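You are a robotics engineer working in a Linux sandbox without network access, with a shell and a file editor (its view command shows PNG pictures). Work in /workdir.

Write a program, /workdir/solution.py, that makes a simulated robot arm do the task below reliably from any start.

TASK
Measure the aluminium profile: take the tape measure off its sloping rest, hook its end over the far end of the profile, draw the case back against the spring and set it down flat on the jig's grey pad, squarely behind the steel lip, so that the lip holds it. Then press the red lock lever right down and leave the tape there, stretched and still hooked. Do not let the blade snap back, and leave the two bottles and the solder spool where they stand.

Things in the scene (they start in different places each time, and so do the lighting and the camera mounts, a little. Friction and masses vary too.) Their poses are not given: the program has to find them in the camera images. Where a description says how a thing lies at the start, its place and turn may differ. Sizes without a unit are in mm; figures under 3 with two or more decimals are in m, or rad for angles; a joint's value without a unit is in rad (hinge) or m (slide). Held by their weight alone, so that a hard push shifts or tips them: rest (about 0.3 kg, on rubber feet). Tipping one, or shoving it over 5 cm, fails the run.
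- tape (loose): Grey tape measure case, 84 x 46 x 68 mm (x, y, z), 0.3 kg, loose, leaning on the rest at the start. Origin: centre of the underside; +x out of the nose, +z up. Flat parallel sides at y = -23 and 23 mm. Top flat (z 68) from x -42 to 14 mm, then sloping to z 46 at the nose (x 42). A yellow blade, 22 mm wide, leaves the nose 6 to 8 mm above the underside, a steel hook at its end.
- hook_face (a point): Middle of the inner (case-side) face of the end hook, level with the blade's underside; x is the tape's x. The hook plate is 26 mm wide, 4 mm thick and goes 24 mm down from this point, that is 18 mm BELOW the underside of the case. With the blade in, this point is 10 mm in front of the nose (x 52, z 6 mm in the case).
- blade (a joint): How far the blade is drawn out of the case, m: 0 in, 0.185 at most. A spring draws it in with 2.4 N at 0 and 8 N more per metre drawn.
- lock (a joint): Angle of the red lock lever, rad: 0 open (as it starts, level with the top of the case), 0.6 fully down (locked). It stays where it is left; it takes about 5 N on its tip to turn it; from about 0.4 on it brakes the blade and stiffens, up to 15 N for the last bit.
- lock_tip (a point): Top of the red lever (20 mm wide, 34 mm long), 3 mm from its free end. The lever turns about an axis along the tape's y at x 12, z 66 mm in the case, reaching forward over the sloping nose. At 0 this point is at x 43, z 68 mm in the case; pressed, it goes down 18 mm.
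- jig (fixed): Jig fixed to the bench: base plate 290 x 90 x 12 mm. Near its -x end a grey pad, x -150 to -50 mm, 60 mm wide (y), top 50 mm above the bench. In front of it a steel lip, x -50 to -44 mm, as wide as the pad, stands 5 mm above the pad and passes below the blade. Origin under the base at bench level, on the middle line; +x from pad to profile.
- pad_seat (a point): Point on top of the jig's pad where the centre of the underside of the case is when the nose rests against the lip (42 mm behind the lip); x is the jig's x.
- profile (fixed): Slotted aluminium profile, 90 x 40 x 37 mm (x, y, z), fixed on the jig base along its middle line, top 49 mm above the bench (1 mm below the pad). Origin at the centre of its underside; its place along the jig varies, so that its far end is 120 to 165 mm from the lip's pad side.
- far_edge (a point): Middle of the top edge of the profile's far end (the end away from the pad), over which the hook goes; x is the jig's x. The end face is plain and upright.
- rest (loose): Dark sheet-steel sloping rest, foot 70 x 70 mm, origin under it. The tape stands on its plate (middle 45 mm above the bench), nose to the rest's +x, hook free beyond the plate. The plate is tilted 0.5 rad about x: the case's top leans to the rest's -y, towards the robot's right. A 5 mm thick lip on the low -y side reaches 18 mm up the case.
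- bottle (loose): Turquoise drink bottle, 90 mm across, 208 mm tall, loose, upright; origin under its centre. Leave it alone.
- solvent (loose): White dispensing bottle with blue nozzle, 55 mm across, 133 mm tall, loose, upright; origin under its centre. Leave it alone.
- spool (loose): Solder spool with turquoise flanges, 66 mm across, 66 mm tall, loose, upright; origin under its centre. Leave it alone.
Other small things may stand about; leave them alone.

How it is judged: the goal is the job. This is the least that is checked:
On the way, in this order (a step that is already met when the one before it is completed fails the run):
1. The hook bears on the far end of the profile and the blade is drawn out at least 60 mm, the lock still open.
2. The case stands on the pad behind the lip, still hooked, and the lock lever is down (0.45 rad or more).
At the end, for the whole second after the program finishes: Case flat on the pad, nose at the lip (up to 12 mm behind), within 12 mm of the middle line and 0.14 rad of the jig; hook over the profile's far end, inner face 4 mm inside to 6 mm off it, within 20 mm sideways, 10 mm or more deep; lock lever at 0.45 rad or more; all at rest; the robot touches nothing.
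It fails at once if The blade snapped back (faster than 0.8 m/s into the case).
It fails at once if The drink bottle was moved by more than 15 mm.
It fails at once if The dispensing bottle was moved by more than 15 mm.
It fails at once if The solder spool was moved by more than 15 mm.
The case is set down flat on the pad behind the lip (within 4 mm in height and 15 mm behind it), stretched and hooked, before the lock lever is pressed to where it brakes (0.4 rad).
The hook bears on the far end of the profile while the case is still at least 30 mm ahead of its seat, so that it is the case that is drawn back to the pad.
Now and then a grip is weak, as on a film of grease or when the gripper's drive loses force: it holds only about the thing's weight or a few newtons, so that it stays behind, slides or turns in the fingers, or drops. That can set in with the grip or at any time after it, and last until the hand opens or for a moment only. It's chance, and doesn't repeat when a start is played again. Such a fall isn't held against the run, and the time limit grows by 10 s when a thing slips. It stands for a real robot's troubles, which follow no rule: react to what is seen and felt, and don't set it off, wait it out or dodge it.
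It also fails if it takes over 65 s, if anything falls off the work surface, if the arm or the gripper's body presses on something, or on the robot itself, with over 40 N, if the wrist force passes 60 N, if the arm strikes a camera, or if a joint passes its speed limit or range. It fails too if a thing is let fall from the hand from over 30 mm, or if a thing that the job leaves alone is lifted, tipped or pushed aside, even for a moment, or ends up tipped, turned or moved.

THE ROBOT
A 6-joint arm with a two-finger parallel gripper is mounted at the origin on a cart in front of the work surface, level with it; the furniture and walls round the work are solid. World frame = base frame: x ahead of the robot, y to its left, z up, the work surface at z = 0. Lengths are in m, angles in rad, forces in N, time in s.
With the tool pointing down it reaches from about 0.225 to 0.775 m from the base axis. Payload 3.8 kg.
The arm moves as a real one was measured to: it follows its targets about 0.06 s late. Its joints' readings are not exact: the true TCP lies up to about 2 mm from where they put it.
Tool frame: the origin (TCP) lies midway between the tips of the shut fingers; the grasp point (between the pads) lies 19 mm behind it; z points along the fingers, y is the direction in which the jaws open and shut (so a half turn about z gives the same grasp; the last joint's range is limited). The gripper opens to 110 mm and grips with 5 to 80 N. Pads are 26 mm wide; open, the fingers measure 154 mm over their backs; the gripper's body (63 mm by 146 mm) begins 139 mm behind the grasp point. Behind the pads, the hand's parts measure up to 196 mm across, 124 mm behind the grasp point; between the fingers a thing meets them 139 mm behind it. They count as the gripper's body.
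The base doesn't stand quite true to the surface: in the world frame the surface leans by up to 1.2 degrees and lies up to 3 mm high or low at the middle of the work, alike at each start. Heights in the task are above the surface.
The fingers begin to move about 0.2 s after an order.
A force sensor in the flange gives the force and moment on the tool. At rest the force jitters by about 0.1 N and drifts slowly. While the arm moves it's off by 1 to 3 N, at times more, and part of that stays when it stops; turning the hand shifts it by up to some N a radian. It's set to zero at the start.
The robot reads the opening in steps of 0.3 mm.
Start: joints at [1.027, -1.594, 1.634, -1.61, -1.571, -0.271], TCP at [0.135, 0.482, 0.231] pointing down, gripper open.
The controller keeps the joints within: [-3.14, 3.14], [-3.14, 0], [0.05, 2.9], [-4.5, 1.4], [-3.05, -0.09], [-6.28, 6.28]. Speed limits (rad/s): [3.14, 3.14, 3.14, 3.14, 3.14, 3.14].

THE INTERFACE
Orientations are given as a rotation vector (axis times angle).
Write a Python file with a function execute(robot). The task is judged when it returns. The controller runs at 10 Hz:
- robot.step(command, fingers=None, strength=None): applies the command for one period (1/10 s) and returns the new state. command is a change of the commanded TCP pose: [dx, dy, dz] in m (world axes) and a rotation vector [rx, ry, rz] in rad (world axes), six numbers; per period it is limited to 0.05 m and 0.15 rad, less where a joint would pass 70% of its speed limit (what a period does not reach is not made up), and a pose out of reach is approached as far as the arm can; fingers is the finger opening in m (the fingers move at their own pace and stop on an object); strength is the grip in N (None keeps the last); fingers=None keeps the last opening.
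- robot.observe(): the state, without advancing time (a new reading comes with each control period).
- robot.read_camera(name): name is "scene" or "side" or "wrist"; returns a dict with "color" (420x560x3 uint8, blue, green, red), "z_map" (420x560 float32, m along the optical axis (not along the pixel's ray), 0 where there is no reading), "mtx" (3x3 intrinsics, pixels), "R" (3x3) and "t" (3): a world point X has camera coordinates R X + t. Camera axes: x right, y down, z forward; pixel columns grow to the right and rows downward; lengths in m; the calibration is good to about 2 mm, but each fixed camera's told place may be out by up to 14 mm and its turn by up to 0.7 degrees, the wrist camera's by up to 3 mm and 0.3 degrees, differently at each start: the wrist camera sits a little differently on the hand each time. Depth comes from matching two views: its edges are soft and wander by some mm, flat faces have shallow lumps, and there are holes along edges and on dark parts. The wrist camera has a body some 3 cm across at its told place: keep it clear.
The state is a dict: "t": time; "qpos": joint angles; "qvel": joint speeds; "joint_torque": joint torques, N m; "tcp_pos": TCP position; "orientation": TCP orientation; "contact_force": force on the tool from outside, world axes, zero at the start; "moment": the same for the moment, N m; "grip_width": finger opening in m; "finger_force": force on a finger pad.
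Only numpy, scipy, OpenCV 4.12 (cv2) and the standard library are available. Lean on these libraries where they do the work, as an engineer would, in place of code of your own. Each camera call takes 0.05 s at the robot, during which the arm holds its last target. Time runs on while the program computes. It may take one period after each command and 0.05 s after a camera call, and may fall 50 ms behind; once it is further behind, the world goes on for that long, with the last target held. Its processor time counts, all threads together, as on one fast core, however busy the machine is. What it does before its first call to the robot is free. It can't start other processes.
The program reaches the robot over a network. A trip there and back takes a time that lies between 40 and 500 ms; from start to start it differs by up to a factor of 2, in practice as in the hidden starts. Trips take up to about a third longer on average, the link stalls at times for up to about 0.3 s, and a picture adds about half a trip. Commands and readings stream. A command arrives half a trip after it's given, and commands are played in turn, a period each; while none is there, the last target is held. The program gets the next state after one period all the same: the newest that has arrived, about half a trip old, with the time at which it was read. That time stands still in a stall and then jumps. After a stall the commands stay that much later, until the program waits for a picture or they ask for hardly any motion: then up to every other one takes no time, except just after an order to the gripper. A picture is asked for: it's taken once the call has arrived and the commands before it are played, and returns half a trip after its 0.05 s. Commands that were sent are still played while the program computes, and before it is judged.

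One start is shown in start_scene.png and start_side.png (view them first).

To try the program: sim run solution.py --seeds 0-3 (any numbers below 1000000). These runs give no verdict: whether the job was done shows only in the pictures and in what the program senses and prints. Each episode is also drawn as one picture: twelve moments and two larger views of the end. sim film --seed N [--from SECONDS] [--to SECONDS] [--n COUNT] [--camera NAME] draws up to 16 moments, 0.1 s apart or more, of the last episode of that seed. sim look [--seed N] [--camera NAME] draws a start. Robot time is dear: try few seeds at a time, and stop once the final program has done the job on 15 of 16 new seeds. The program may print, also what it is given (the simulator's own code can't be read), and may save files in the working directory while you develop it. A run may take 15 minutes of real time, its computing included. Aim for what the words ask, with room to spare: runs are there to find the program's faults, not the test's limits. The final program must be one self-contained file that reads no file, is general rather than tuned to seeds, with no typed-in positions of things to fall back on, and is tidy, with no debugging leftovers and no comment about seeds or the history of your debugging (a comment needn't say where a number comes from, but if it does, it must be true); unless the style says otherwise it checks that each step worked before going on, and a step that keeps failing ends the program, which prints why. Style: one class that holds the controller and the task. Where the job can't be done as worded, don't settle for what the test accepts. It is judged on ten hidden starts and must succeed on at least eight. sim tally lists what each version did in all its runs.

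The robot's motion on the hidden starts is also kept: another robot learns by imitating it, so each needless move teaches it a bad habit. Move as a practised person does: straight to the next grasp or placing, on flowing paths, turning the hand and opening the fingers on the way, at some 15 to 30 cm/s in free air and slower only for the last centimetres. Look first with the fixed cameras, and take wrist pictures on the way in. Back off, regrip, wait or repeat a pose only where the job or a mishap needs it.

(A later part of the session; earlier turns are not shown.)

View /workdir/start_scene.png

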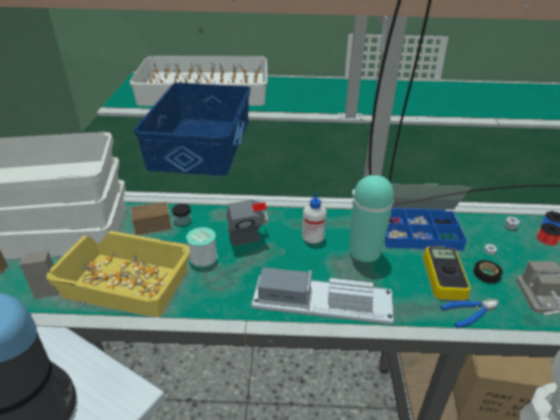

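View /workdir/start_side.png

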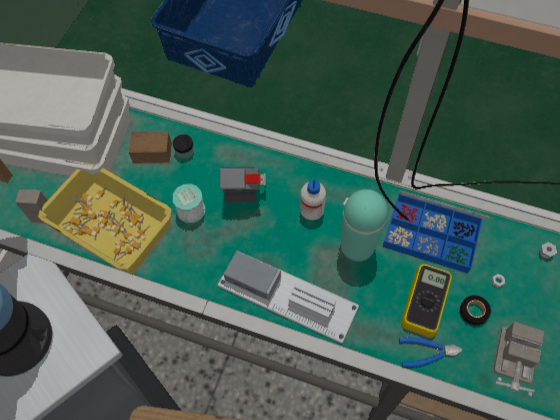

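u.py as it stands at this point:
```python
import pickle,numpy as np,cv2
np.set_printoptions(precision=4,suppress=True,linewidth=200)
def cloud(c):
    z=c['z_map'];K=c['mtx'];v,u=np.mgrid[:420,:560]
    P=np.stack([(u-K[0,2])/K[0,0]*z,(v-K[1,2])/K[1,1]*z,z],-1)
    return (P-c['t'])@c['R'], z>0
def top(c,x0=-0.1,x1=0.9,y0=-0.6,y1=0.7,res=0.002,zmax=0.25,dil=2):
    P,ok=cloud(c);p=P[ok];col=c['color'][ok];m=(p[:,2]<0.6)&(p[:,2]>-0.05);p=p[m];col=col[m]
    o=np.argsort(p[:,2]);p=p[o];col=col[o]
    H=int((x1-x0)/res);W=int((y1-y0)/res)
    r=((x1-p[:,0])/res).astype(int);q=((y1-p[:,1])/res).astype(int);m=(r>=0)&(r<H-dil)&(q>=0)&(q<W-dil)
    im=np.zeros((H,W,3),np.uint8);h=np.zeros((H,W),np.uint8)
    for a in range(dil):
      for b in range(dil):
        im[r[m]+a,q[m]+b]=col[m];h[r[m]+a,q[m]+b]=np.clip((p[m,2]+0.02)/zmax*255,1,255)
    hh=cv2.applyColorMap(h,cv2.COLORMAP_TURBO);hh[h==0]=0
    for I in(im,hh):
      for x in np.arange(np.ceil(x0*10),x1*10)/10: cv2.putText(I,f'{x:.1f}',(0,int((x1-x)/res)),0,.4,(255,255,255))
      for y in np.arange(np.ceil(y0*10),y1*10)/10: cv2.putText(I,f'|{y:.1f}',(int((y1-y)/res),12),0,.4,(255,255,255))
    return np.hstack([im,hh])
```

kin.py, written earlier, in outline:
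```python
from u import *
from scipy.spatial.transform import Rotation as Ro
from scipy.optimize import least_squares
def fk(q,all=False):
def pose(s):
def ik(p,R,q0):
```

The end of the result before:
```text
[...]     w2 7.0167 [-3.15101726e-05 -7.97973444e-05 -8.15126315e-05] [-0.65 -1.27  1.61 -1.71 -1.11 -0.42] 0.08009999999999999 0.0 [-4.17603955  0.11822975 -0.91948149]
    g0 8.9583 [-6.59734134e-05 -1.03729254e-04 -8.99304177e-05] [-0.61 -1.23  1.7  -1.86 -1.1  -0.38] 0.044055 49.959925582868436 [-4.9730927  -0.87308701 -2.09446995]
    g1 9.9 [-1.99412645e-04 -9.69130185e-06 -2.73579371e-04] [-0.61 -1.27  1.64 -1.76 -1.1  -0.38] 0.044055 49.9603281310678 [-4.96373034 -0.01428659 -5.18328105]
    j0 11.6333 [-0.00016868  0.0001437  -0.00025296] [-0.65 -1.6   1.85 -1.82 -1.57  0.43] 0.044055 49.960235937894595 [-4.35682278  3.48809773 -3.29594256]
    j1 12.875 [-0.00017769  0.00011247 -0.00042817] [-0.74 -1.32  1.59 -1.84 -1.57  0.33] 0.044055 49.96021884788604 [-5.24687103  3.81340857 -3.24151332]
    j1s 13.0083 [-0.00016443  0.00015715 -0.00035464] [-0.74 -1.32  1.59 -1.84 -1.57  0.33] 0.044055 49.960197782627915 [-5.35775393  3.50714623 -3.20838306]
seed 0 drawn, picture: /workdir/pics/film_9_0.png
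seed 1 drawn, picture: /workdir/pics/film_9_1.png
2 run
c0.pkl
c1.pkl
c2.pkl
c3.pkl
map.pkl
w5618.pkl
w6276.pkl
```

```bash
cd /workdir; python3 -c "
from u import *
for f,o in (('w5618','a'),('w6276','b')):
  d=pickle.load(open(f'data/{f}.pkl','rb'))
  def Z(c):
    P,ok=cloud(c);z=cv2.applyColorMap((np.clip((P[...,2]+.01)/.16,0,1)*255).astype('u1'),cv2.COLORMAP_TURBO);z[~ok]=0;return z
  R=[]
  for r in (('w0','w1','w2'),('g1','j0','j1')):
    R+=[np.hstack([d[n]['color'] for n in r]),np.hstack([Z(d[n]) for n in r])]
  cv2.imwrite(f'pics/{o}.png',np.vstack(R))"
```

View /workdir/pics/a.png

View /workdir/pics/b.png

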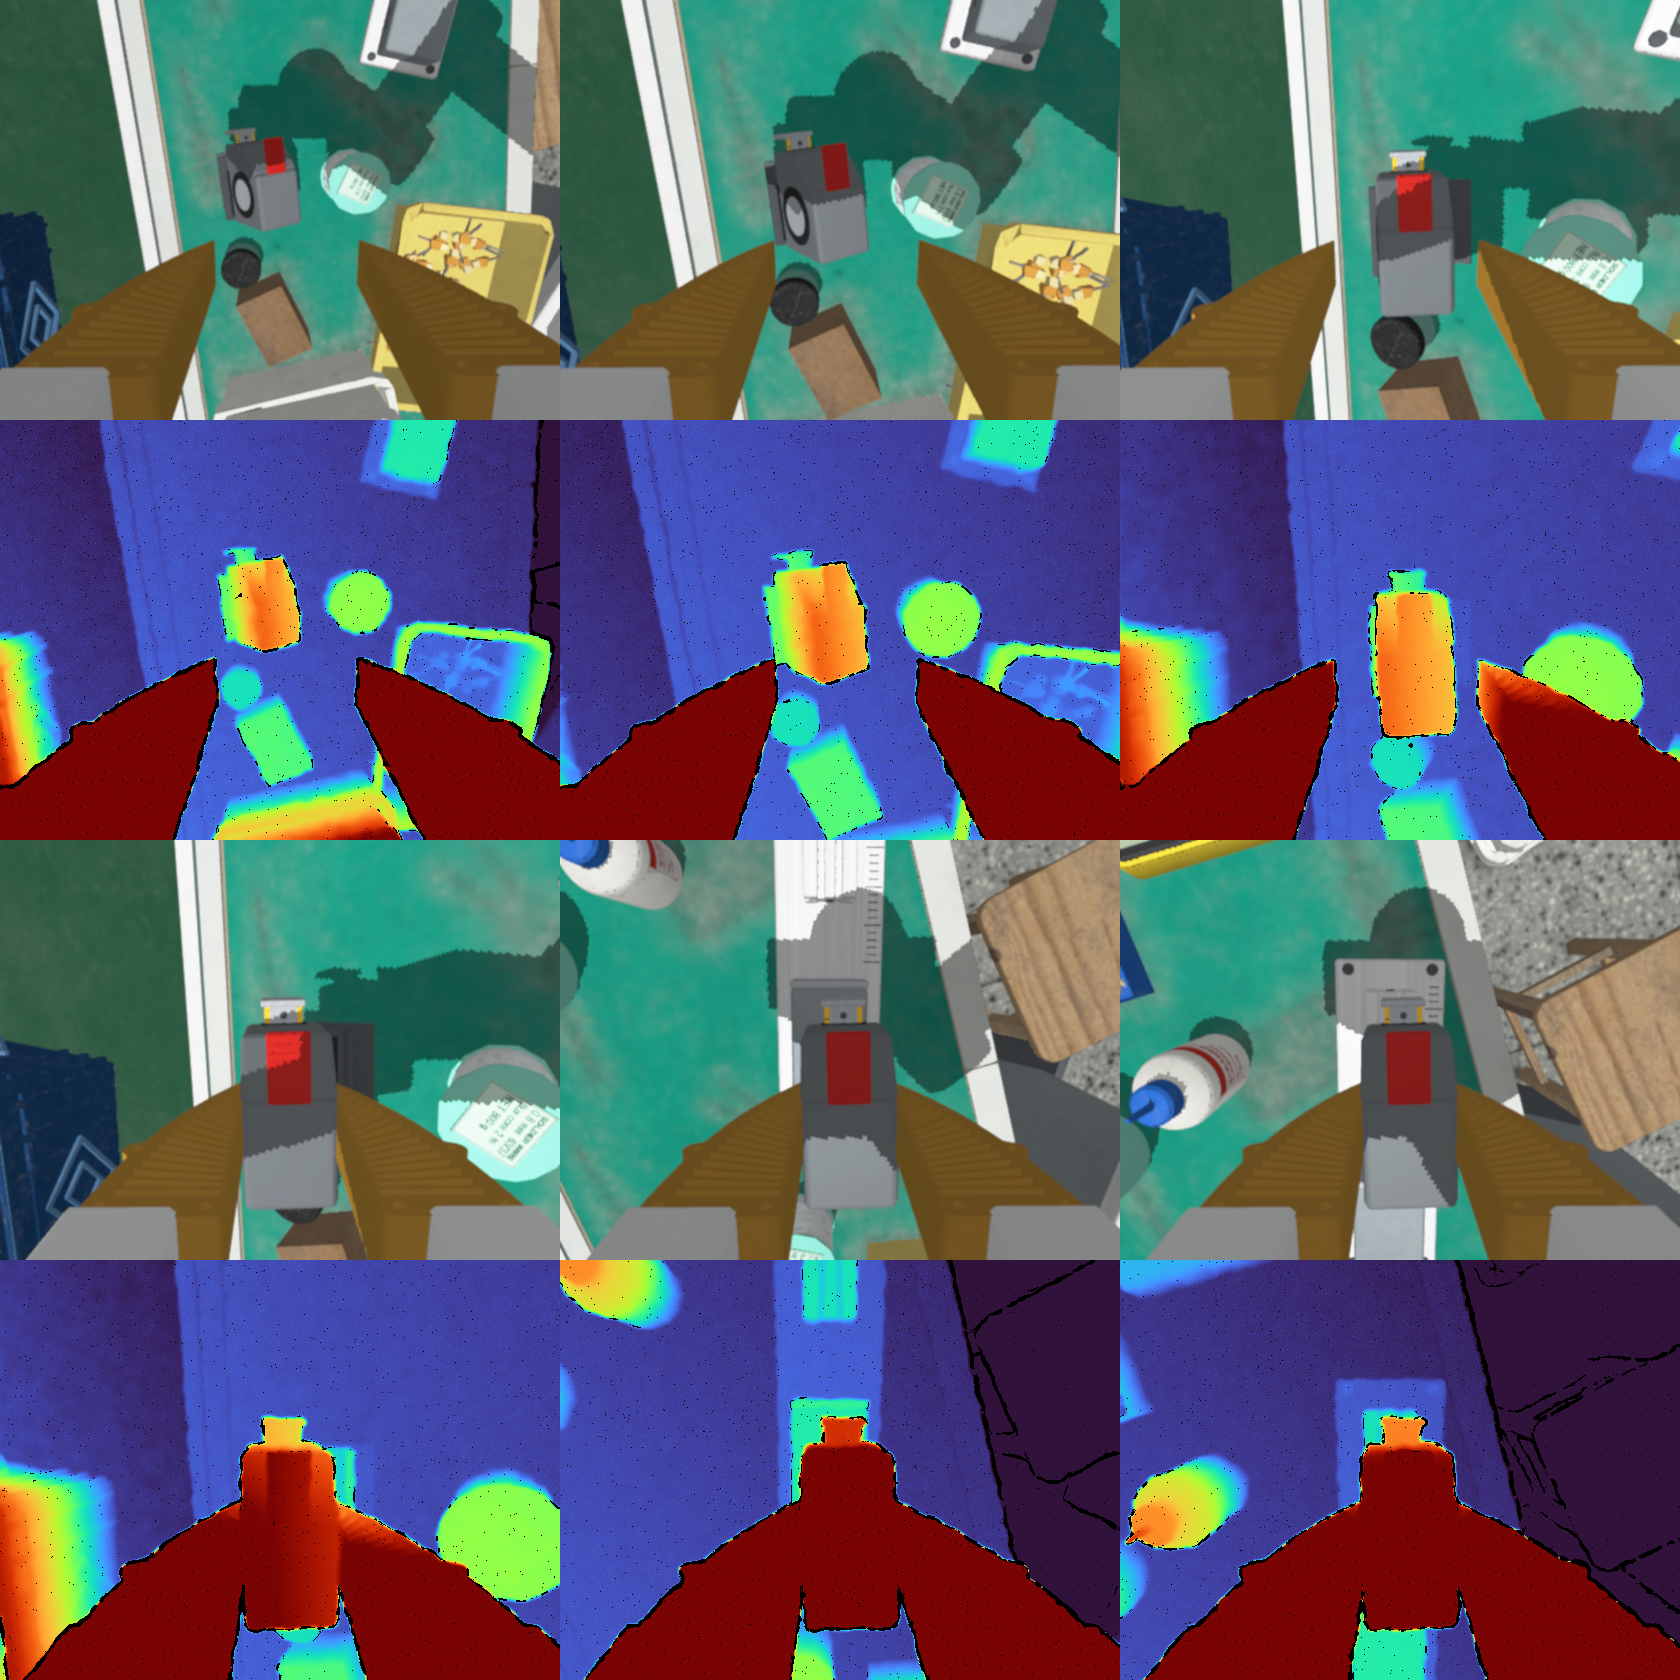

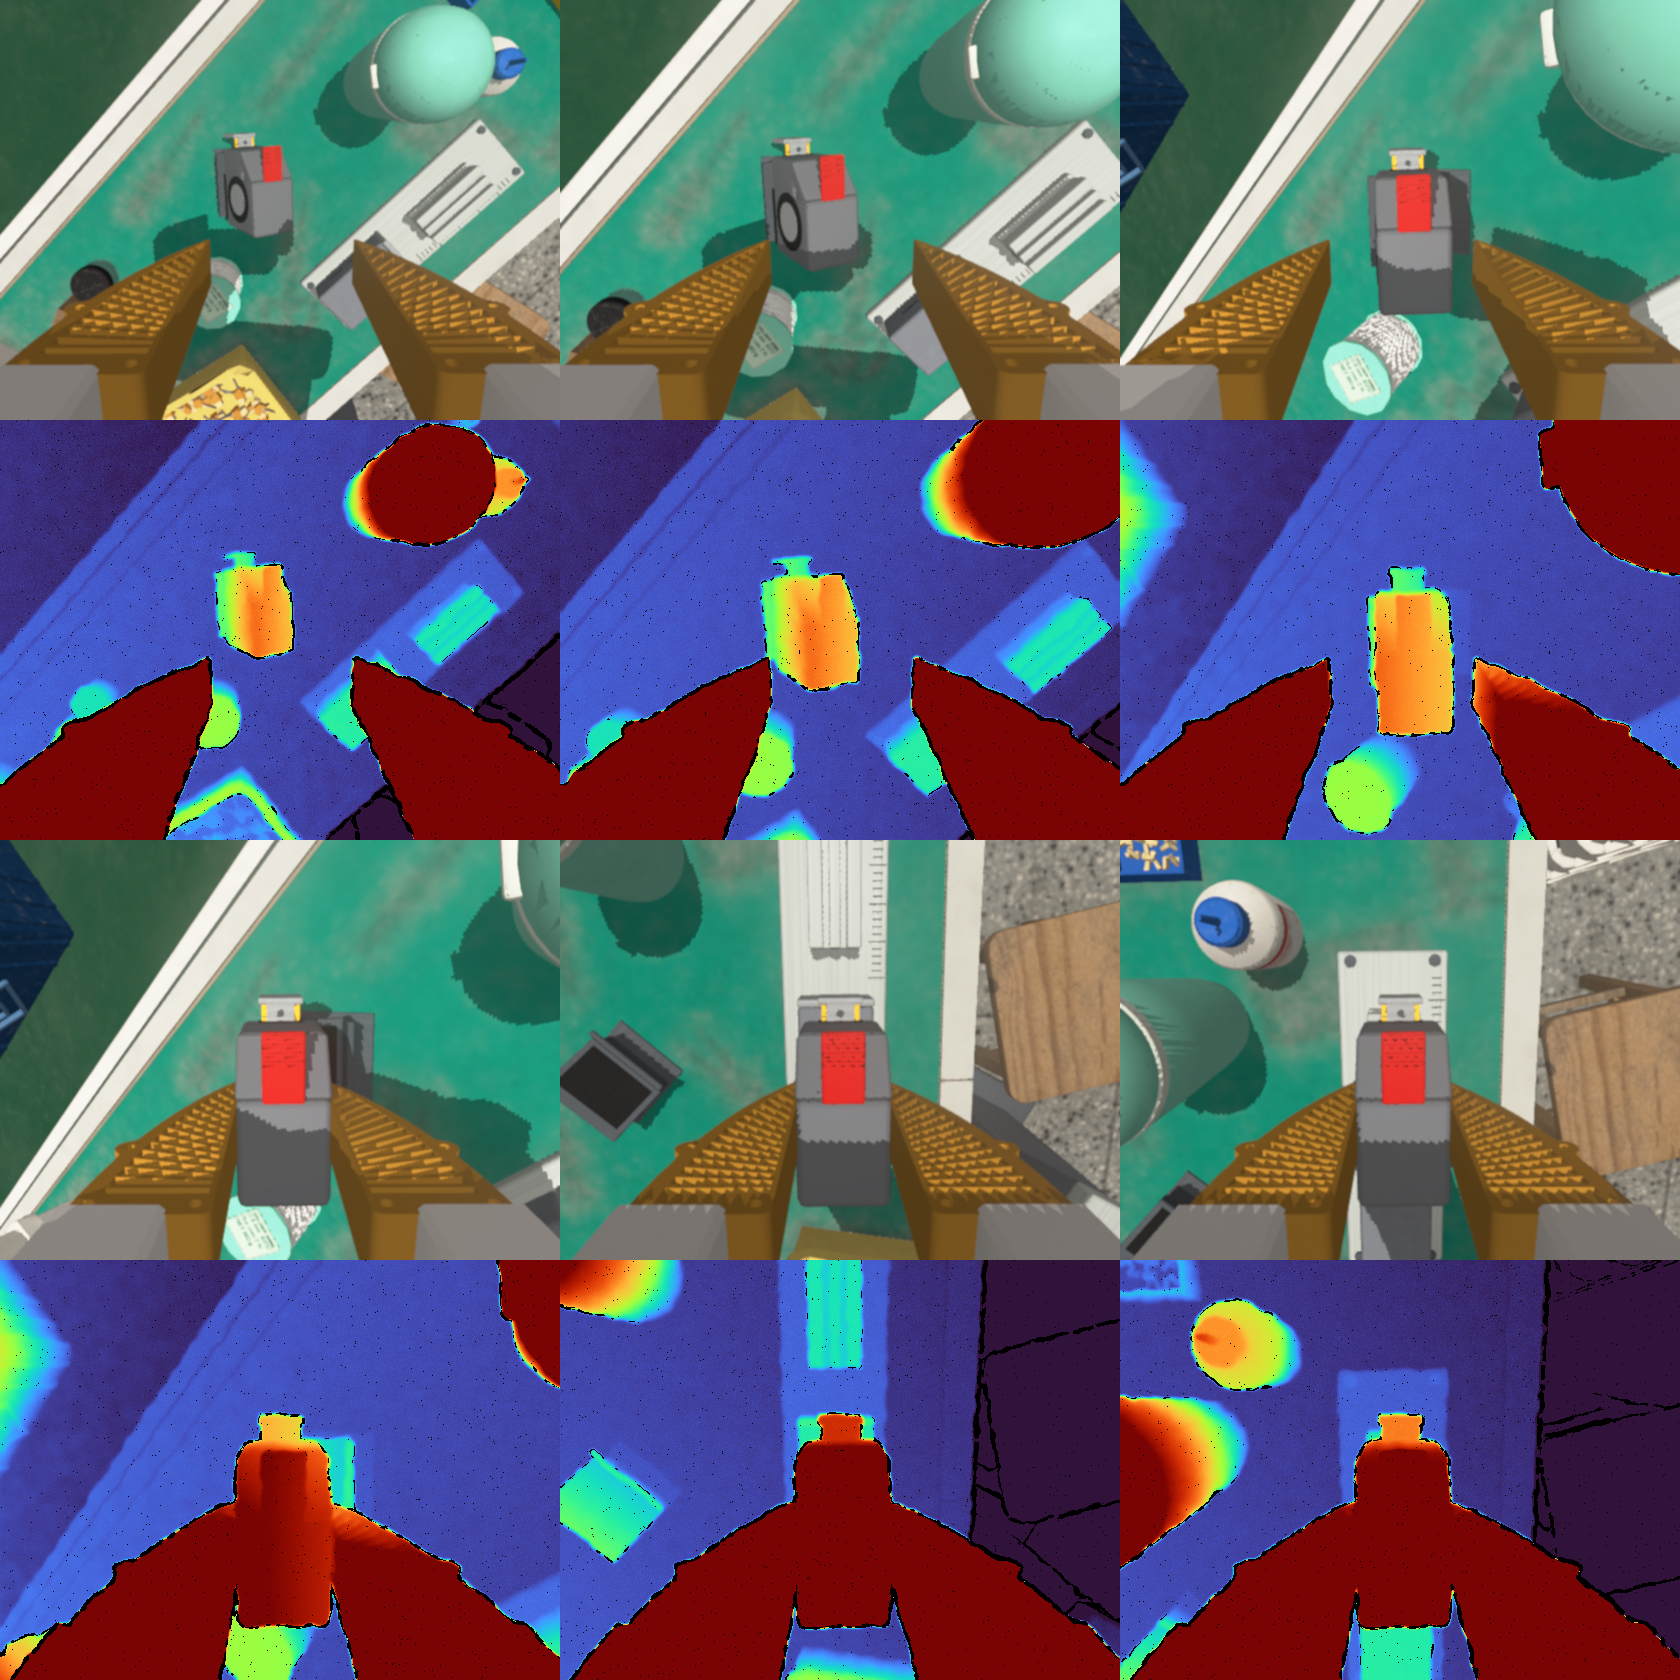

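```bash
cd /workdir; cat > solution.py <<'E'
"""Hook a tape measure over a profile, seat its case behind the jig's lip and lock it.

Poses are 4x4 matrices; lengths are in m, angles in rad, forces in N.
"""
from types import SimpleNamespace

import cv2
import numpy as np
from scipy import ndimage
from scipy.optimize import least_squares
from scipy.spatial.transform import Rotation

PERIOD = 0.1
FAST, CARRY, NEAR, CREEP = 0.28, 0.2, 0.08, 0.012
TURN_RATE = 1.1

# Boxes are (low corner, high corner) in their thing's own frame.
CASE = ((-0.042, -0.023, 0.0), (0.042, 0.023, 0.068))
LEVER = ((0.012, -0.010, 0.064), (0.046, 0.010, 0.068))
HOOK = ((0.042, -0.013, -0.018), (0.056, 0.013, 0.009))
BASE = ((-0.155, -0.045, -0.05), (0.135, 0.045, 0.012))
PAD = ((-0.150, -0.030, -0.05), (-0.050, 0.030, 0.050))
LIP = ((-0.050, -0.030, -0.05), (-0.044, 0.030, 0.055))
PROFILE = ((-0.090, -0.020, -0.05), (0.0, 0.020, 0.049))  # x from its far end

NOSE_X, HOOK_X, HOOK_DROP = 0.042, 0.052, 0.018
LIP_X, LIP_TOP, PAD_TOP, PROFILE_TOP = -0.050, 0.055, 0.050, 0.049
LEVER_AXIS = np.array([0.012, 0.0, 0.066])
REST_TILT = 0.5

GRIP_FORCE = 60.0
OPENING = 0.078
PAD_HALF_WIDTH = 0.013
GRASP_DEPTH = 0.019
SWING_HEIGHT = 0.33  # fingertips pass over the furniture round the start


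class TapeTask:
    """The controller and the task. A RuntimeError marks a step that did not work."""

    def __init__(self, robot):
        self.robot = robot
        self.state = robot.observe()
        self.target = self.measured_pose()
        self.mount = None      # wrist camera in the tool frame
        self.tape = None       # tape in the world, where last seen
        self.held = None       # tape in the tool frame, while gripped
        self.jig = None
        self.far_end = None    # x of the profile's far end in the jig frame
        self.obstacles = None

    # ---------------------------------------------------------------- geometry

    @staticmethod
    def pose(xyz=(0, 0, 0), yaw=0.0, pitch=0.0, roll=0.0):
        T = np.eye(4)
        T[:3, :3] = Rotation.from_euler("ZYX", [yaw, pitch, roll]).as_matrix()
        T[:3, 3] = xyz
        return T

    @staticmethod
    def twist(shift, rotvec):
        T = np.eye(4)
        T[:3, :3] = cv2.Rodrigues(np.asarray(rotvec, float))[0]
        T[:3, 3] = shift
        return T

    @staticmethod
    def shifted(T, shift):
        T = T.copy()
        T[:3, 3] += shift
        return T

    @staticmethod
    def local(T, points):
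        return (points - T[:3, 3]) @ T[:3, :3]

    @staticmethod
    def world(T, points):
        return np.asarray(points) @ T[:3, :3].T + T[:3, 3]

    @staticmethod
    def turn_between(A, B):
        return Rotation.from_matrix(B[:3, :3] @ A[:3, :3].T).as_rotvec()

    @staticmethod
    def box_distance(points, box):
        d = np.maximum(np.asarray(box[0]) - points, points - np.asarray(box[1]))
        deepest = np.maximum(np.maximum(d[:, 0], d[:, 1]), d[:, 2])
        out = np.maximum(d, 0)
        return np.sqrt(np.einsum("ij,ij->i", out, out)) + np.minimum(deepest, 0)

    @staticmethod
    def thinned(points, count):
        return points[np.linspace(0, len(points) - 1, min(count, len(points))).astype(int)]

    def case_distance(self, points):
        slope = (points[:, 0] - 0.014) * 0.618 + (points[:, 2] - 0.068) * 0.786
        return np.maximum(self.box_distance(points, CASE), slope)

    def jig_distance(self, points, far_end):
        parts = [self.box_distance(points, box) for box in (BASE, PAD, LIP)]
        parts.append(self.box_distance(points - (far_end, 0, 0), PROFILE))
        return np.minimum.reduce(parts + [points[:, 2]])

    def clearance(self, tool, opening):
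        """Least distance from the hand to the things seen standing on the bench."""
        half = opening / 2
        points = self.local(tool, self.obstacles)
        camera = np.linalg.norm(points - (-0.079, 0.007, -0.221), axis=1) - 0.03
        points[:, 1] = abs(points[:, 1])
        boxes = (((-0.013, half, -0.04), (0.013, half + 0.012, 0.0)),
                 ((-0.018, half, -0.143), (0.018, half + 0.022, -0.04)),
                 ((-0.032, -0.098, -0.30), (0.032, 0.098, -0.143)))
        return min(camera.min(), *(self.box_distance(points, box).min() for box in boxes))

    # -------------------------------------------------------------- perception

    def look(self, camera):
        """Take a picture and return it as world points with colour masks."""
        shot = self.robot.read_camera(camera)
        self.state = self.robot.observe()
        eye = np.eye(4)
        eye[:3, :3] = shot["R"].T
        eye[:3, 3] = -shot["R"].T @ shot["t"]
        stride = 2 if camera == "wrist" else 1
        depth = shot["z_map"][::stride, ::stride]
        rows, cols = np.mgrid[:420:stride, :560:stride].astype(np.float32)
        K = shot["mtx"]
        rays = np.dstack([(cols - K[0, 2]) / K[0, 0], (rows - K[1, 2]) / K[1, 1], np.ones_like(rows)])
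        points = self.world(eye, (rays * depth[..., None]).reshape(-1, 3)).reshape(rays.shape)
        hue, sat, val = cv2.split(cv2.cvtColor(shot["color"][::stride, ::stride].copy(), cv2.COLOR_BGR2HSV))
        radius = np.hypot(points[..., 0], points[..., 1])
        valid = (depth > 0) & (points[..., 0] > 0.2) & (radius > 0.25) & (radius < 0.85)
        step = cv2.morphologyEx(cv2.medianBlur(depth.copy(), 3), cv2.MORPH_GRADIENT, np.ones((3, 3)))
        view = SimpleNamespace(
            points=points, valid=valid, solid=valid & (step < 0.02), tool=None,
            grey=valid & (sat < 75),
            red=valid & ((hue < 7) | (hue > 172)) & (sat > 130) & (val > 45),
            yellow=valid & (hue > 19) & (hue < 35) & (sat > 110),
            mat=valid & (hue > 75) & (hue < 95) & (sat > 100) & (abs(points[..., 2]) < 0.045))
        if camera == "wrist":
            if self.mount is None:
                self.mount = np.linalg.inv(self.measured_pose()) @ eye
            view.tool = eye @ np.linalg.inv(self.mount)
        return view

    def find_bench(self, view):
        """Fit the bench's plane; return a frame that lies on it, z up."""
        points = self.thinned(view.points[view.mat], 2000)
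        if len(points) < 200:
            raise RuntimeError("the bench is not in view")
        A = np.c_[points[:, :2], np.ones(len(points))]
        keep = np.ones(len(points), bool)
        for tolerance in (0.012, 0.006, 0.003, 0.003):
            a, b, c = np.linalg.lstsq(A[keep], points[keep, 2], rcond=None)[0]
            keep = abs(A @ (a, b, c) - points[:, 2]) < tolerance
        return self.pose((0, 0, c), pitch=-np.arctan(a), roll=np.arctan(b))

    @staticmethod
    def blobs(mask, least):
        """Connected parts of a mask with at least so many pixels, the largest first."""
        count, labels, stats, _ = cv2.connectedComponentsWithStats(mask.astype(np.uint8), connectivity=4)
        order = 1 + np.argsort(-stats[1:, cv2.CC_STAT_AREA])
        return [labels == i for i in order if stats[i, cv2.CC_STAT_AREA] >= least]

    def spot_tape_on_rest(self, view, bench):
        """Rough pose of the leaning tape from its red lever and the grey case behind it."""
        points = self.local(bench, view.points)
        levers = self.blobs(view.red & (points[..., 2] > 0.078) & (points[..., 2] < 0.135), 15)
        for blob in levers:
            lever = np.median(points[blob], axis=0)
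            high = points[view.grey & (points[..., 2] > 0.08)]
            top = high[np.linalg.norm(high - lever, axis=1) < 0.08]
            if len(top) > blob.sum():
                ahead = lever - top.mean(axis=0)
                tape = self.pose(lever, yaw=np.arctan2(ahead[1], ahead[0]), roll=REST_TILT)
                return bench @ tape @ self.pose((-0.029, 0, -0.068))
        raise RuntimeError("the tape is not in view")

    def fit_tape(self, view, guess, gates=(0.02, 0.006), lever_open=True):
        """Fit the case and its lever to the points near a guess; return pose and support."""
        centre = self.world(guess, (0, 0, 0.04))
        grey, red = (p[np.linalg.norm(p - centre, axis=1) < 0.09]
                     for p in (view.points[view.grey & view.solid], view.points[view.red & view.solid]))
        tape = guess
        for gate in gates:
            case = self.local(tape, grey)
            case = self.thinned(case[(abs(self.case_distance(case)) < gate) & (case[:, 2] > 0.022)], 500)
            lever = self.local(tape, red)
            lever = self.thinned(lever[self.box_distance(lever, LEVER) < 2 * gate], 150 * lever_open)
            if len(case) < 60:
                return guess, 0.0

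            def residuals(p):
                move = self.twist(p[:3], p[3:] * 20)
                return np.r_[self.case_distance(self.local(move, case)),
                             self.box_distance(self.local(move, lever), LEVER), 0.02 * p]

            fit = least_squares(residuals, np.zeros(6), loss="soft_l1", f_scale=0.001,
                                x_scale=0.005, max_nfev=12, ftol=1e-3)
            tape = tape @ self.twist(fit.x[:3], fit.x[3:] * 20)
        return tape, np.mean(abs(fit.fun[:-6]) < 0.002)

    def spot_jig(self, view, bench):
        """Rough pose of the jig from the pad's and the profile's tops."""
        points = self.local(bench, view.points)
        level = ndimage.binary_opening(view.grey & (points[..., 2] > 0.033) & (points[..., 2] < 0.062))
        tops = [cv2.minAreaRect(points[blob][:, :2].astype(np.float32)) for blob in self.blobs(level, 200)]
        pairs = []
        for pad, pad_size, _ in tops:
            for profile, profile_size, _ in tops:
                span = np.subtract(profile, pad)
                misfit = abs(np.r_[sorted(pad_size), sorted(profile_size)] - (0.064, 0.108, 0.042, 0.088)).sum()
                if 0.10 < np.linalg.norm(span) < 0.19 and misfit < 0.07:
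                    pairs.append((misfit, pad, tuple(span)))
        if not pairs:
            raise RuntimeError("the jig is not in view")
        _, pad, span = min(pairs)
        jig = bench @ self.pose((*pad, 0), yaw=np.arctan2(span[1], span[0])) @ self.pose((0.097, 0, 0))
        return jig, np.linalg.norm(span) - 0.097 + 0.045

    def fit_jig(self, view):
        """Refine the jig's pose and the profile's place from a wrist picture."""
        bench = self.find_bench(view)
        rough = np.linalg.inv(bench) @ self.jig
        jig = bench @ self.pose((*rough[:2, 3], 0), yaw=np.arctan2(rough[1, 0], rough[0, 0]))
        far_end = self.far_end
        seen = view.points[view.solid & (view.grey | view.mat)]
        for margin, scale in ((0.025, 0.004), (0.008, 0.001)):
            points = self.local(jig, seen)
            around = (self.box_distance(points * (1, 1, 0), BASE) < margin) & (points[:, 2] < 0.062)
            points = self.thinned(points[around], 2500)
            if len(points) < 500:
                raise RuntimeError("the jig is not in the wrist camera's view")

            def residuals(p):
                moved = self.local(self.twist(p[:3], (0, 0, p[3] * 10)), points)
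                return np.r_[self.jig_distance(moved, far_end + p[4]), 0.05 * p]

            fit = least_squares(residuals, np.zeros(5), loss="soft_l1", f_scale=scale,
                                x_scale=0.005, max_nfev=12, ftol=1e-3)
            jig = jig @ self.twist(fit.x[:3], (0, 0, fit.x[3] * 10))
            far_end += fit.x[4]
        if np.mean(abs(fit.fun) < 0.003) < 0.8 or not 0.110 < far_end - LIP_X < 0.175:
            raise RuntimeError("the jig does not match what the wrist camera sees")
        self.jig, self.far_end = jig, far_end

    def standing_things(self, view, bench, tape):
        """Points on everything that rises from the bench, but for the tape and what carries it."""
        points = view.points[view.solid]
        height = self.local(bench, points)[:, 2]
        points = points[(height > 0.025) & (height < 0.24)]
        if view.tool is not None:
            points = points[self.local(view.tool, points)[:, 2] > 0.012]
        own = ((-0.056, -0.038, -0.06), (0.068, 0.038, 0.082))
        points = points[self.box_distance(self.local(tape, points), own) > 0]
        cells = np.floor(points / 0.008).astype(np.int64) @ (1, 1000, 1000000)
        return points[np.unique(cells, return_index=True)[1]]

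    def blade_out(self, view, tape):
        """How far in front of the nose the yellow blade is seen to reach."""
        points = self.local(tape, view.points[view.yellow])
        on_line = (abs(points[:, 1]) < 0.018) & (abs(points[:, 2] - 0.007) < 0.012) & (points[:, 0] > NOSE_X)
        return np.percentile(points[on_line, 0], 97) - NOSE_X if on_line.sum() > 20 else 0.0

    def lever_angle(self, view, tape):
        points = self.local(tape, view.points[ndimage.binary_erosion(view.red)]) - LEVER_AXIS
        reach = np.hypot(points[:, 0], points[:, 2])
        points = points[(abs(points[:, 1]) < 0.012) & (points[:, 0] > 0) & (reach > 0.016) & (reach < 0.036)]
        if len(points) < 10:
            raise RuntimeError("the lock lever is not in view")
        reach = np.hypot(points[:, 0], points[:, 2])
        return np.median(np.arctan2(-points[:, 2], points[:, 0]) + np.arcsin(0.002 / reach))

    # ------------------------------------------------------------------ motion

    def measured_pose(self):
        return self.twist(self.state["tcp_pos"], self.state["orientation"])

    def step(self, pose=None, fingers=None):
        """Play one period, and notice if the tape has left the fingers."""
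        pose = self.target if pose is None else pose
        command = np.r_[pose[:3, 3] - self.target[:3, 3], self.turn_between(self.target, pose)]
        self.state = self.robot.step(command, fingers, GRIP_FORCE)
        self.target = pose
        if self.held is not None and self.state["grip_width"] < 0.036:
            self.held = None
            raise RuntimeError("the tape slipped out of the fingers")

    def glide(self, *legs, fingers=None, fingers_after=0.0, blend=0.5, limit=25.0):
        """Run through (pose, speed) legs in one flowing move; stop on meeting a force."""
        start = previous = self.target
        shifts, turns, times = [], [], []
        for pose, speed in legs:
            shifts.append(pose[:3, 3] - previous[:3, 3])
            turns.append(self.turn_between(previous, pose))
            times.append(max(np.linalg.norm(shifts[-1]) / speed, np.linalg.norm(turns[-1]) / TURN_RATE, 1e-3))
            previous = pose
        begins = np.cumsum(times) - times
        delays = np.linspace(0, blend, 15)
        weights = np.hanning(17)[1:-1]
        unloaded = self.state["contact_force"]
        for tick in range(1, int(np.ceil((sum(times) + blend) / PERIOD)) + 1):
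            ramps = np.clip((tick * PERIOD - delays[:, None] - begins) / times, 0, 1)
            pose = start.copy()
            for share, shift, turn in zip(np.average(ramps, axis=0, weights=weights), shifts, turns):
                pose[:3, :3] = cv2.Rodrigues(share * turn)[0] @ pose[:3, :3]
                pose[:3, 3] += share * shift
            self.step(pose, fingers if tick * PERIOD > fingers_after else None)
            if np.linalg.norm(self.state["contact_force"] - unloaded) > limit:
                self.step(self.shifted(self.measured_pose(), self.back_off(unloaded)))
                raise RuntimeError("the hand met something on its way")

    def back_off(self, unloaded):
        push = self.state["contact_force"] - unloaded
        return 0.004 * push / np.linalg.norm(push)

    def feel(self, direction, reach, force, unloaded, speed=CREEP):
        """Creep along a direction until it is resisted; return whether it was."""
        for _ in range(int(np.ceil(reach / (speed * PERIOD)))):
            if (unloaded - self.state["contact_force"]) @ direction > force:
                return True
            self.step(self.shifted(self.target, direction * speed * PERIOD))
        return (unloaded - self.state["contact_force"]) @ direction > force

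    def wait_for(self, done, patience, fingers=None):
        for _ in range(int(patience / PERIOD)):
            self.step(fingers=fingers)
            if done(self.state):
                return True
        return False

    def grasp_in_tape(self, lean):
        """Tool pose in the tape's frame: jaws across the sides, camera over the nose."""
        return self.pose((-0.003, 0, 0.046), pitch=np.pi + lean) @ self.pose((0, 0, GRASP_DEPTH))

    def nose_at(self, x, z, pitch=0.0):
        """Tape pose over the jig's middle line with the nose's lower edge at (x, z)."""
        return self.jig @ self.pose((x, 0, z), pitch=pitch) @ self.pose((-NOSE_X, 0, 0))

    def tool_for(self, tape):
        return tape @ np.linalg.inv(self.held)

    # -------------------------------------------------------------------- task

    def survey(self):
        """Find the tape and the jig with a fixed camera."""
        for camera in ("side", "scene"):
            view = self.look(camera)
            try:
                bench = self.find_bench(view)
                self.tape = self.spot_tape_on_rest(view, bench)
                self.jig, self.far_end = self.spot_jig(view, bench)
            except RuntimeError as reason:
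                problem = reason
                continue
            self.obstacles = self.standing_things(view, bench, self.tape)
            return
        raise problem

    def reach_tape(self):
        """Rise from the start, swing round the base and close in on the tape with the wrist camera."""
        above = self.tape @ self.pose((0, 0, 0.04), roll=-0.6 * REST_TILT) @ self.pose((0, 0, 0.13), pitch=np.pi)
        risen = self.target.copy()
        risen[2, 3] = SWING_HEIGHT
        legs = [(risen, FAST)]
        bearing = np.arctan2(above[1, 3], above[0, 3]) - np.arctan2(risen[1, 3], risen[0, 3])
        for share in (0.25, 0.5, 0.75):
            place = self.world(self.pose(yaw=share * bearing), risen[:3, 3] * (1.1, 1.1, 1))
            place[2] -= 0.04 * (share > 0.5)
            turn = self.twist((0, 0, 0), share * self.turn_between(risen, above))
            turned = turn @ risen
            turned[:3, 3] = place
            legs.append((turned, FAST))
        self.glide(*legs, (above, FAST), fingers=OPENING, fingers_after=1.0)
        view = self.look("wrist")
        bench = self.find_bench(view)
        tape, support = self.fit_tape(view, self.spot_tape_on_rest(view, bench))
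        if support < 0.7:
            raise RuntimeError("the tape does not match what the wrist camera sees")
        camera_error = self.world(tape, LEVER_AXIS) - self.world(self.tape, LEVER_AXIS)
        self.jig = self.shifted(self.jig, camera_error)
        self.obstacles = np.r_[self.obstacles + camera_error, self.standing_things(view, bench, tape)]
        self.tape = tape

    def choose_grasp(self):
        """The most upright grasp that keeps the hand clear, both here and along the jig."""
        def room(lean):
            grasp = self.grasp_in_tape(lean)
            places = (self.tape, self.nose_at(self.far_end, 0.055), self.nose_at(LIP_X, PAD_TOP))
            return min(0.02, *(self.clearance(place @ grasp, OPENING) for place in places))

        best = None
        for lean in (0.0, -0.15, 0.15, -0.3, 0.3, -0.45):
            option = (room(lean) - 0.01 * abs(lean), lean)
            best = option if best is None else max(best, option)
            if option[0] + 0.01 * abs(lean) > 0.0199:
                break
        print("grasp", best)
        return self.grasp_in_tape(best[1])

    def pick(self):
        grasp = self.choose_grasp()
        tool = self.tape @ grasp
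        entry = self.shifted(tool @ self.pose((0, 0, -0.04)), (0, 0, 0.015))
        self.glide((entry, CARRY), (tool, NEAR * 1.5), fingers=OPENING, blend=0.4)
        closed = self.wait_for(lambda s: s["finger_force"] > 0.5 * GRIP_FORCE, 1.5, fingers=0.0)
        if not 0.04 < self.state["grip_width"] < 0.052:
            raise RuntimeError("the fingers did not close on the case")
        self.held = np.linalg.inv(grasp)

    def check_hold(self, view):
        """Measure how the tape sits in the fingers."""
        tape, support = self.fit_tape(view, view.tool @ self.held, gates=(0.012, 0.005))
        held = np.linalg.inv(view.tool) @ tape
        moved = np.linalg.norm(self.world(held, (0, 0, 0.045)) - self.world(self.held, (0, 0, 0.045)))
        turned = np.linalg.norm(self.turn_between(self.held, held))
        print("hold", support, moved, turned)
        if support < 0.7 or moved > 0.012 or turned > 0.15:
            raise RuntimeError("the tape has slipped in the fingers")
        self.held = held
        return tape

    def carry(self):
        """Lift the tape to behind the lip, where the wrist camera sees both lip and profile."""
        lifted = self.shifted(self.target, (0, 0, 0.06))
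        height = 0.125
        eye = (np.linalg.inv(self.held) @ self.mount)[:3, 3]
        hidden_to = max(x + (x - eye[0]) * (z + height - PAD_TOP) / (eye[2] - z)
                        for x, z in ((HOOK[1][0], HOOK[1][2]), (LEVER[1][0], LEVER[1][2])))
        lookout = self.nose_at(LIP_X - 0.02 - hidden_to + NOSE_X, height)
        self.glide((lifted, 0.15), (self.tool_for(lookout), CARRY))
        view = self.look("wrist")
        self.check_hold(view)
        self.fit_jig(view)

    def hook_and_draw(self):
        """Drop the hook beyond the far end and draw the case back over the lip, nose a little down."""
        dip = 0.07
        beyond = self.far_end + 0.010 - (HOOK_X - NOSE_X)
        self.glide((self.tool_for(self.nose_at(beyond, PROFILE_TOP + HOOK_DROP + 0.016, dip)), CARRY),
                   (self.tool_for(self.nose_at(beyond, PROFILE_TOP + 0.005, dip)), NEAR), blend=0.4, limit=15)
        self.glide((self.tool_for(self.nose_at(beyond - 0.018, PROFILE_TOP + 0.005, dip)), 0.05),
                   (self.tool_for(self.nose_at(LIP_X + 0.05, LIP_TOP + 0.005, dip)), 0.13),
                   (self.tool_for(self.nose_at(LIP_X - 0.007, LIP_TOP + 0.006, dip)), 0.13), blend=0.4, limit=15)
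        view = self.look("wrist")
        tape = self.check_hold(view)
        print("blade", self.blade_out(view, tape))
        if self.blade_out(view, tape) < 0.04:
            raise RuntimeError("the hook did not catch")

    def seat(self):
        """Set the case down flat, ease it against the lip and let go."""
        ahead, up = self.jig[:3, 0], self.jig[:3, 2]
        unloaded = self.state["contact_force"]
        self.glide((self.tool_for(self.nose_at(LIP_X - 0.005, PAD_TOP + 0.002)), 0.05), blend=0.3)
        print(self.state["t"], self.feel(ahead, 0.008, 3.0, unloaded))
        print(self.state["t"], self.feel(-up, 0.006, 3.0, unloaded))
        self.tape = self.target @ self.held
        self.held = None
        self.wait_for(lambda s: s["grip_width"] > 0.05, 1.5, fingers=0.062)

    def lock(self):
        hover = self.tape @ self.pose((0.02, 0, 0.085), pitch=np.pi)
        self.glide((self.shifted(self.target, (0, 0, 0.05)), 0.15), (hover, 0.15), blend=0.3)
        self.step(fingers=0.0)
        view = self.look("wrist")
        self.tape, support = self.fit_tape(view, self.tape, gates=(0.012, 0.005))
        print("seated", support, np.linalg.inv(self.jig) @ self.tape, self.blade_out(view, self.tape), self.lever_angle(view, self.tape))
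        self.glide((self.tape @ self.pose((0.037 + PAD_HALF_WIDTH, 0, 0.075), pitch=np.pi), NEAR), blend=0.3)
        self.wait_for(lambda s: s["grip_width"] < 0.005, 1.5)
        unloaded = self.state["contact_force"]
        self.glide((self.tape @ self.pose((0.035 + PAD_HALF_WIDTH, 0, 0.060), pitch=np.pi), 0.04), blend=0.2)
        print(self.state["t"], self.feel(-self.jig[:3, 2], 0.014, 30.0, unloaded, speed=0.006))
        self.glide((self.shifted(self.target, (0, 0, 0.09) + 0.02 * self.jig[:3, 0]), CARRY), blend=0.3, limit=60)
        view = self.look("wrist")
        self.tape, support = self.fit_tape(view, self.tape, gates=(0.012, 0.005), lever_open=False)
        print("locked", support, np.linalg.inv(self.jig) @ self.tape, self.blade_out(view, self.tape), self.lever_angle(view, self.tape), self.far_end - LIP_X)

    def run(self):
        try:
            self.survey()
            self.reach_tape()
            self.pick()
            self.carry()
            self.hook_and_draw()
            self.seat()
            self.lock()
        except RuntimeError as reason:
            print("Stopped:", reason)


def execute(robot):
    TapeTask(robot).run()
E
cat > tail.py <<'E'

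import pickle as _pk, time as _tm
class _Log:
    def __init__(s,r): s.r=r; s.states=[]; s.pics=[]
    def observe(s): return s.r.observe()
    def step(s,c,f=None,st=None):
        o=s.r.step(c,f,st); s.states.append(dict(o,cmd=np.array(c),f=f,tgt=s.task.target[:3,3].copy())); return o
    def read_camera(s,n):
        o=s.r.read_camera(n); s.pics.append(dict(o,name=n,s=s.r.observe(),k=len(s.states),task={k:v for k,v in vars(s.task).items() if k not in('robot',)})); return o
def execute(robot):
    np.set_printoptions(precision=4,suppress=True,linewidth=150)
    L=_Log(robot); L.task=TapeTask(L)
    try: L.task.run()
    finally:
        tag=int(L.pics[0]['color'].astype(np.int64).sum()%100000); print('log',tag)
        _pk.dump((L.states,L.pics),open(f'/workdir/data/r{tag}.pkl','wb'))
E
cat > off.py <<'E'
from u import *
import solution as S, time
class Fake:
    def __init__(s,d): s.d=d; s.cur=d['side']
    def observe(s): return s.cur['s']
    def read_camera(s,n): return s.cur
for f in('w5618','w6276'):
    d=pickle.load(open(f'data/{f}.pkl','rb'));r=Fake(d);T=S.TapeTask(r)
    t=time.process_time();T.survey();print('survey',time.process_time()-t,T.tape[:3,3],T.jig[:3,3],T.far_end,len(T.obstacles))
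    for n in('w0','w1','w2'):
        r.cur=d[n];t=time.process_time();v=T.look('wrist');b=T.find_bench(v);g=T.spot_tape_on_rest(v,b);tp,su=T.fit_tape(v,g)
        print(n,time.process_time()-t,su,g[:3,3],tp[:3,3],S.Rotation.from_matrix((np.linalg.inv(b)@tp)[:3,:3]).as_euler('ZYX'),S.Rotation.from_matrix(b[:3,:3]).as_euler('ZYX'))
    T.tape=tp;T.held=np.linalg.inv(T.grasp_in_tape(0))
    t=time.process_time();T.choose_grasp();print(time.process_time()-t)
    for n in('g1','j0','j1'):
        r.cur=d[n];t=time.process_time();v=T.look('wrist');T.check_hold(v);print(n,time.process_time()-t,T.held[:3,3],S.Rotation.from_matrix(T.held[:3,:3]@np.diag([-1,1,-1])).as_rotvec(),T.lever_angle(v,v.tool@T.held))
        if n!='g1':
            t=time.process_time();T.fit_jig(v);print('  jig',time.process_time()-t,T.jig[:3,3],np.arctan2(T.jig[1,0],T.jig[0,0]),T.far_end)
            p=T.local(T.jig,v.points[v.solid]);m=(abs(p[:,1])<.04)&(abs(p[:,2]-.012)<.003);print('  base x',np.percentile(p[m,0],[.3,99.7]))
E
OMP_NUM_THREADS=1 python3 off.py
```

```text
survey 0.09448213000000005 [0.5707 0.0548 0.0349] [ 0.495  -0.2798 -0.0137] 0.10513398676102935 5695
w0 0.03268499699999994 0.9738461538461538 [0.5895 0.0433 0.0469] [0.5749 0.0517 0.0474] [-1.0464  0.01    0.5172] [ 0.     -0.0126  0.0212]
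w1 0.02198187500000004 0.9769230769230769 [0.5893 0.0425 0.0474] [0.5743 0.0515 0.0476] [-1.0466  0.0056  0.5127] [ 0.     -0.0126  0.0208]
w2 0.021080509999999997 0.9861538461538462 [0.5771 0.0477 0.0469] [0.5721 0.0503 0.0465] [-1.0334 -0.0034  0.5067] [ 0.     -0.0118  0.0199]
grasp (np.float64(0.017978975395756068), 0.0)
0.00949670800000002
hold 0.9846153846153847 0.006019039932625166 0.04521755078011323
g1 0.014736395000000013 [0.0045 0.0002 0.0262] [-0.0123  0.0336 -0.0276] -0.010012824634636777
hold 0.9692307692307692 9.586698289096779e-05 0.03250158240323302
j0 0.012601847 [ 0.0043 -0.      0.0262] [-0.0049  0.0315  0.004 ] -0.00400454634650757
  jig 0.04886040199999997 [ 0.5054 -0.2845 -0.0048] -1.3447642787689285 0.10747081852865187
  base x [-0.1331  0.0645]
hold 0.9861538461538462 0.00040487683069149273 0.01986245271720591
j1 0.013714059 [ 0.0043 -0.0003  0.0262] [-0.008   0.0313 -0.0156] -0.0028678491965765246
  jig 0.034487044999999994 [ 0.5044 -0.2797 -0.0044] -1.3448010102604542 0.11087368899371804
  base x [-0.1375  0.134 ]
survey 0.05781949399999997 [ 0.6089 -0.0661  0.0352] [ 0.5002 -0.2571 -0.009 ] 0.08656333008376156 5603
w0 0.023797404000000077 0.9738461538461538 [ 0.6226 -0.054   0.0464] [ 0.6059 -0.0581  0.046 ] [-0.2612  0.0075  0.5182] [ 0.     -0.0079  0.0192]
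w1 0.022527334999999926 0.98 [ 0.6224 -0.0538  0.0462] [ 0.6057 -0.0581  0.046 ] [-0.2546 -0.0035  0.5187] [ 0.     -0.008   0.0194]
w2 0.024860174000000068 0.9815384615384616 [ 0.6106 -0.0585  0.0466] [ 0.605  -0.0605  0.0458] [-0.2487 -0.0055  0.4973] [-0.     -0.0081  0.0186]
grasp (0.02, 0.0)
0.002198068999999858
hold 0.9846153846153847 0.005887963759721363 0.013233641289004115
g1 0.018804507999999887 [0.0028 0.0027 0.0269] [-0.0004  0.0117 -0.0062] -0.009577961399049931
hold 0.9938461538461538 0.0007670089917203902 0.016466147559632348
j0 0.014177327999999934 [0.0027 0.0022 0.0268] [-0.0066  0.0109 -0.0215] -0.01242044005780216
  jig 0.04034102600000011 [ 0.5012 -0.2497 -0.0039] -1.0761318689382129 0.08909112195429551
  base x [-0.2845  0.0782]
hold 0.9784615384615385 0.0005420175458533199 0.02992994212984289
j1 0.012373434000000127 [0.0025 0.0022 0.0269] [0.0042 0.0072 0.0062] -0.006051497229426921
  jig 0.03211077600000012 [ 0.4991 -0.2456 -0.0034] -1.0610254734975306 0.08834335692522574
  base x [-0.1489  0.1343]
```

```bash
cd /workdir; sed -i 's/BASE = ((-0.155, -0.045, -0.05), (0.135,/BASE = ((-0.160, -0.045, -0.05), (0.130,/' solution.py; OMP_NUM_THREADS=1 python3 off.py | grep -A1 jig; cat > k2.py <<'E'
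from kin import *
import solution as S
T=S.TapeTask
def margin(q):
    e=fk(q,1)[1][:3,3]+.138*np.array([-np.sin(q[0]),np.cos(q[0]),0]);return (e[:2]-(-.02,.3))@(.5,-.87)
for p,yaw in(((.574,.05,.046),-1.05),((.52,.03,.046),-1.25),((.48,.0,.046),-1.3),((.5,-.08,.046),-1.2)):
    tape=T.pose(p,yaw=yaw,roll=.5);tool=tape@T.pose((-.003,0,.046),pitch=np.pi)@T.pose((0,0,.019))
    ab=tape@T.pose((0,0,.04),roll=-.3)@T.pose((0,0,.13),pitch=np.pi);q=np.array([-.3,-1.6,1.8,-1.8,-1.5,.6])
    for X in(ab,T.shifted(tool@T.pose((0,0,-.04)),(0,0,.015)),tool):
        q=ik(X[:3,3],Ro.from_matrix(X[:3,:3]),q);print(q,margin(q))
    print()
print(margin([-.14,-1.925,1.53,0,0,0]))
E
python3 k2.py
```

```text
  jig 0.08068328199999997 [ 0.5054 -0.2845 -0.0048] -1.3447642787689285 0.10747081852865187
  base x [-0.1331  0.0645]
--
  jig 0.043527749999999976 [ 0.5054 -0.2846 -0.0045] -1.3447982141030475 0.10591264374937845
  base x [-0.1454  0.1291]
--
  jig 0.06562155700000005 [ 0.5012 -0.2497 -0.0039] -1.0761318689382129 0.08909112195429551
  base x [-0.2845  0.0782]
--
  jig 0.06781128499999989 [ 0.5011 -0.2501 -0.0035] -1.0575293091428082 0.08360003707836022
  base x [-0.1545  0.1293]
[-0.297  -1.6418  1.7896 -1.8563 -1.4253  0.763 ] 0.15428935304076688
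[-0.4463 -1.6964  2.2172 -2.3923 -1.1651  0.666 ] 0.14845993897222862
[-0.4064 -1.5664  2.2579 -2.5791 -1.1772  0.7073] 0.18948071432854283

[-0.3424 -1.8017  1.9284 -1.8559 -1.4482  0.9173] 0.1068597403758522
[-0.4964 -1.8925  2.3752 -2.4112 -1.2136  0.8188] 0.08352034691414646
[-0.4531 -1.7359  2.4255 -2.633  -1.2291  0.8619] 0.13526456777261048

[-0.4474 -1.9112  2.0026 -1.8136 -1.4397  0.8625] 0.07522870325004455
[-0.6382 -2.041   2.446  -2.2997 -1.1829  0.7259] 0.03855808440108754
[-0.5838 -1.875   2.5117 -2.5519 -1.2008  0.7813] 0.09469248870950554

[-0.6265 -1.8049  1.9184 -1.7939 -1.4031  0.5827] 0.12399466061585673
[-0.8298 -1.8808  2.3235 -2.2086 -1.1074  0.4164] 0.11386786324865873
[-0.7762 -1.7475  2.3877 -2.432  -1.1185  0.4748] 0.1614688366617831

0.07086423940881798
```

```bash
cd /workdir; for i in $(seq 24 63); do sim look --seed $i --camera side; done >/dev/null; cat > rng.py <<'E'
from u import *
d=pickle.load(open('data/w5618.pkl','rb'));c=d['side'];ref=cv2.cvtColor(c['color'],6)
sift=cv2.SIFT_create();k0,d0=sift.detectAndCompute(ref,None)
def W(uv,z):
    r=c['R'].T@np.linalg.inv(c['mtx'])@np.r_[uv,1];o=-c['R'].T@c['t'];return o+r*(z-o[2])/r[2]
out=[]
for i in range(1,61):
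    im=cv2.imread(f'pics/look_{i}.png');k,de=sift.detectAndCompute(cv2.cvtColor(im,6),None)
    m=[a for a,b in cv2.BFMatcher().knnMatch(de,d0,2) if a.distance<.75*b.distance]
    H,_=cv2.findHomography(np.float32([k[a.queryIdx].pt for a in m]),np.float32([k0[a.trainIdx].pt for a in m]),cv2.RANSAC,2)
    im=cv2.warpPerspective(im,H,(560,420));h,s,v=cv2.split(cv2.cvtColor(im,cv2.COLOR_BGR2HSV))
    r=((h<7)|(h>172))&(s>150)&(v>50);r[:,330:]=0;r[:,:170]=0
    n,L,st,ce=cv2.connectedComponentsWithStats(r.astype('u1'));j=1+st[1:,4].argmax()
    P=np.array([W(p[::-1],.095) for p in np.argwhere(L==j)]);w,V=np.linalg.eigh(np.cov(P[:,:2].T));a=V[:,1]*np.sign(V[0,1]-V[1,1])
    out.append((i+3,*P.mean(0)[:2],np.arctan2(a[1],a[0])))
out=np.array(out);print(out[np.argsort(out[:,1])][:14]);print(out[np.argsort(out[:,3])][:10]);print(out.min(0),out.max(0))
E
python3 rng.py
```

```text
[ WARN:0@2.131] global loadsave.cpp:275 findDecoder imread_('pics/look_21.png'): can't open/read file: check file path/integrity
Traceback (most recent call last):
  File "/workdir/rng.py", line 8, in <module>
    im=cv2.imread(f'pics/look_{i}.png');k,de=sift.detectAndCompute(cv2.cvtColor(im,6),None)
                                                                   ~~~~~~~~~~~~^^^^^^
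cv2.error: OpenCV(4.12.0) /io/opencv/modules/imgproc/src/color.cpp:199: error: (-215:Assertion failed) !_src.empty() in function 'cvtColor'
```

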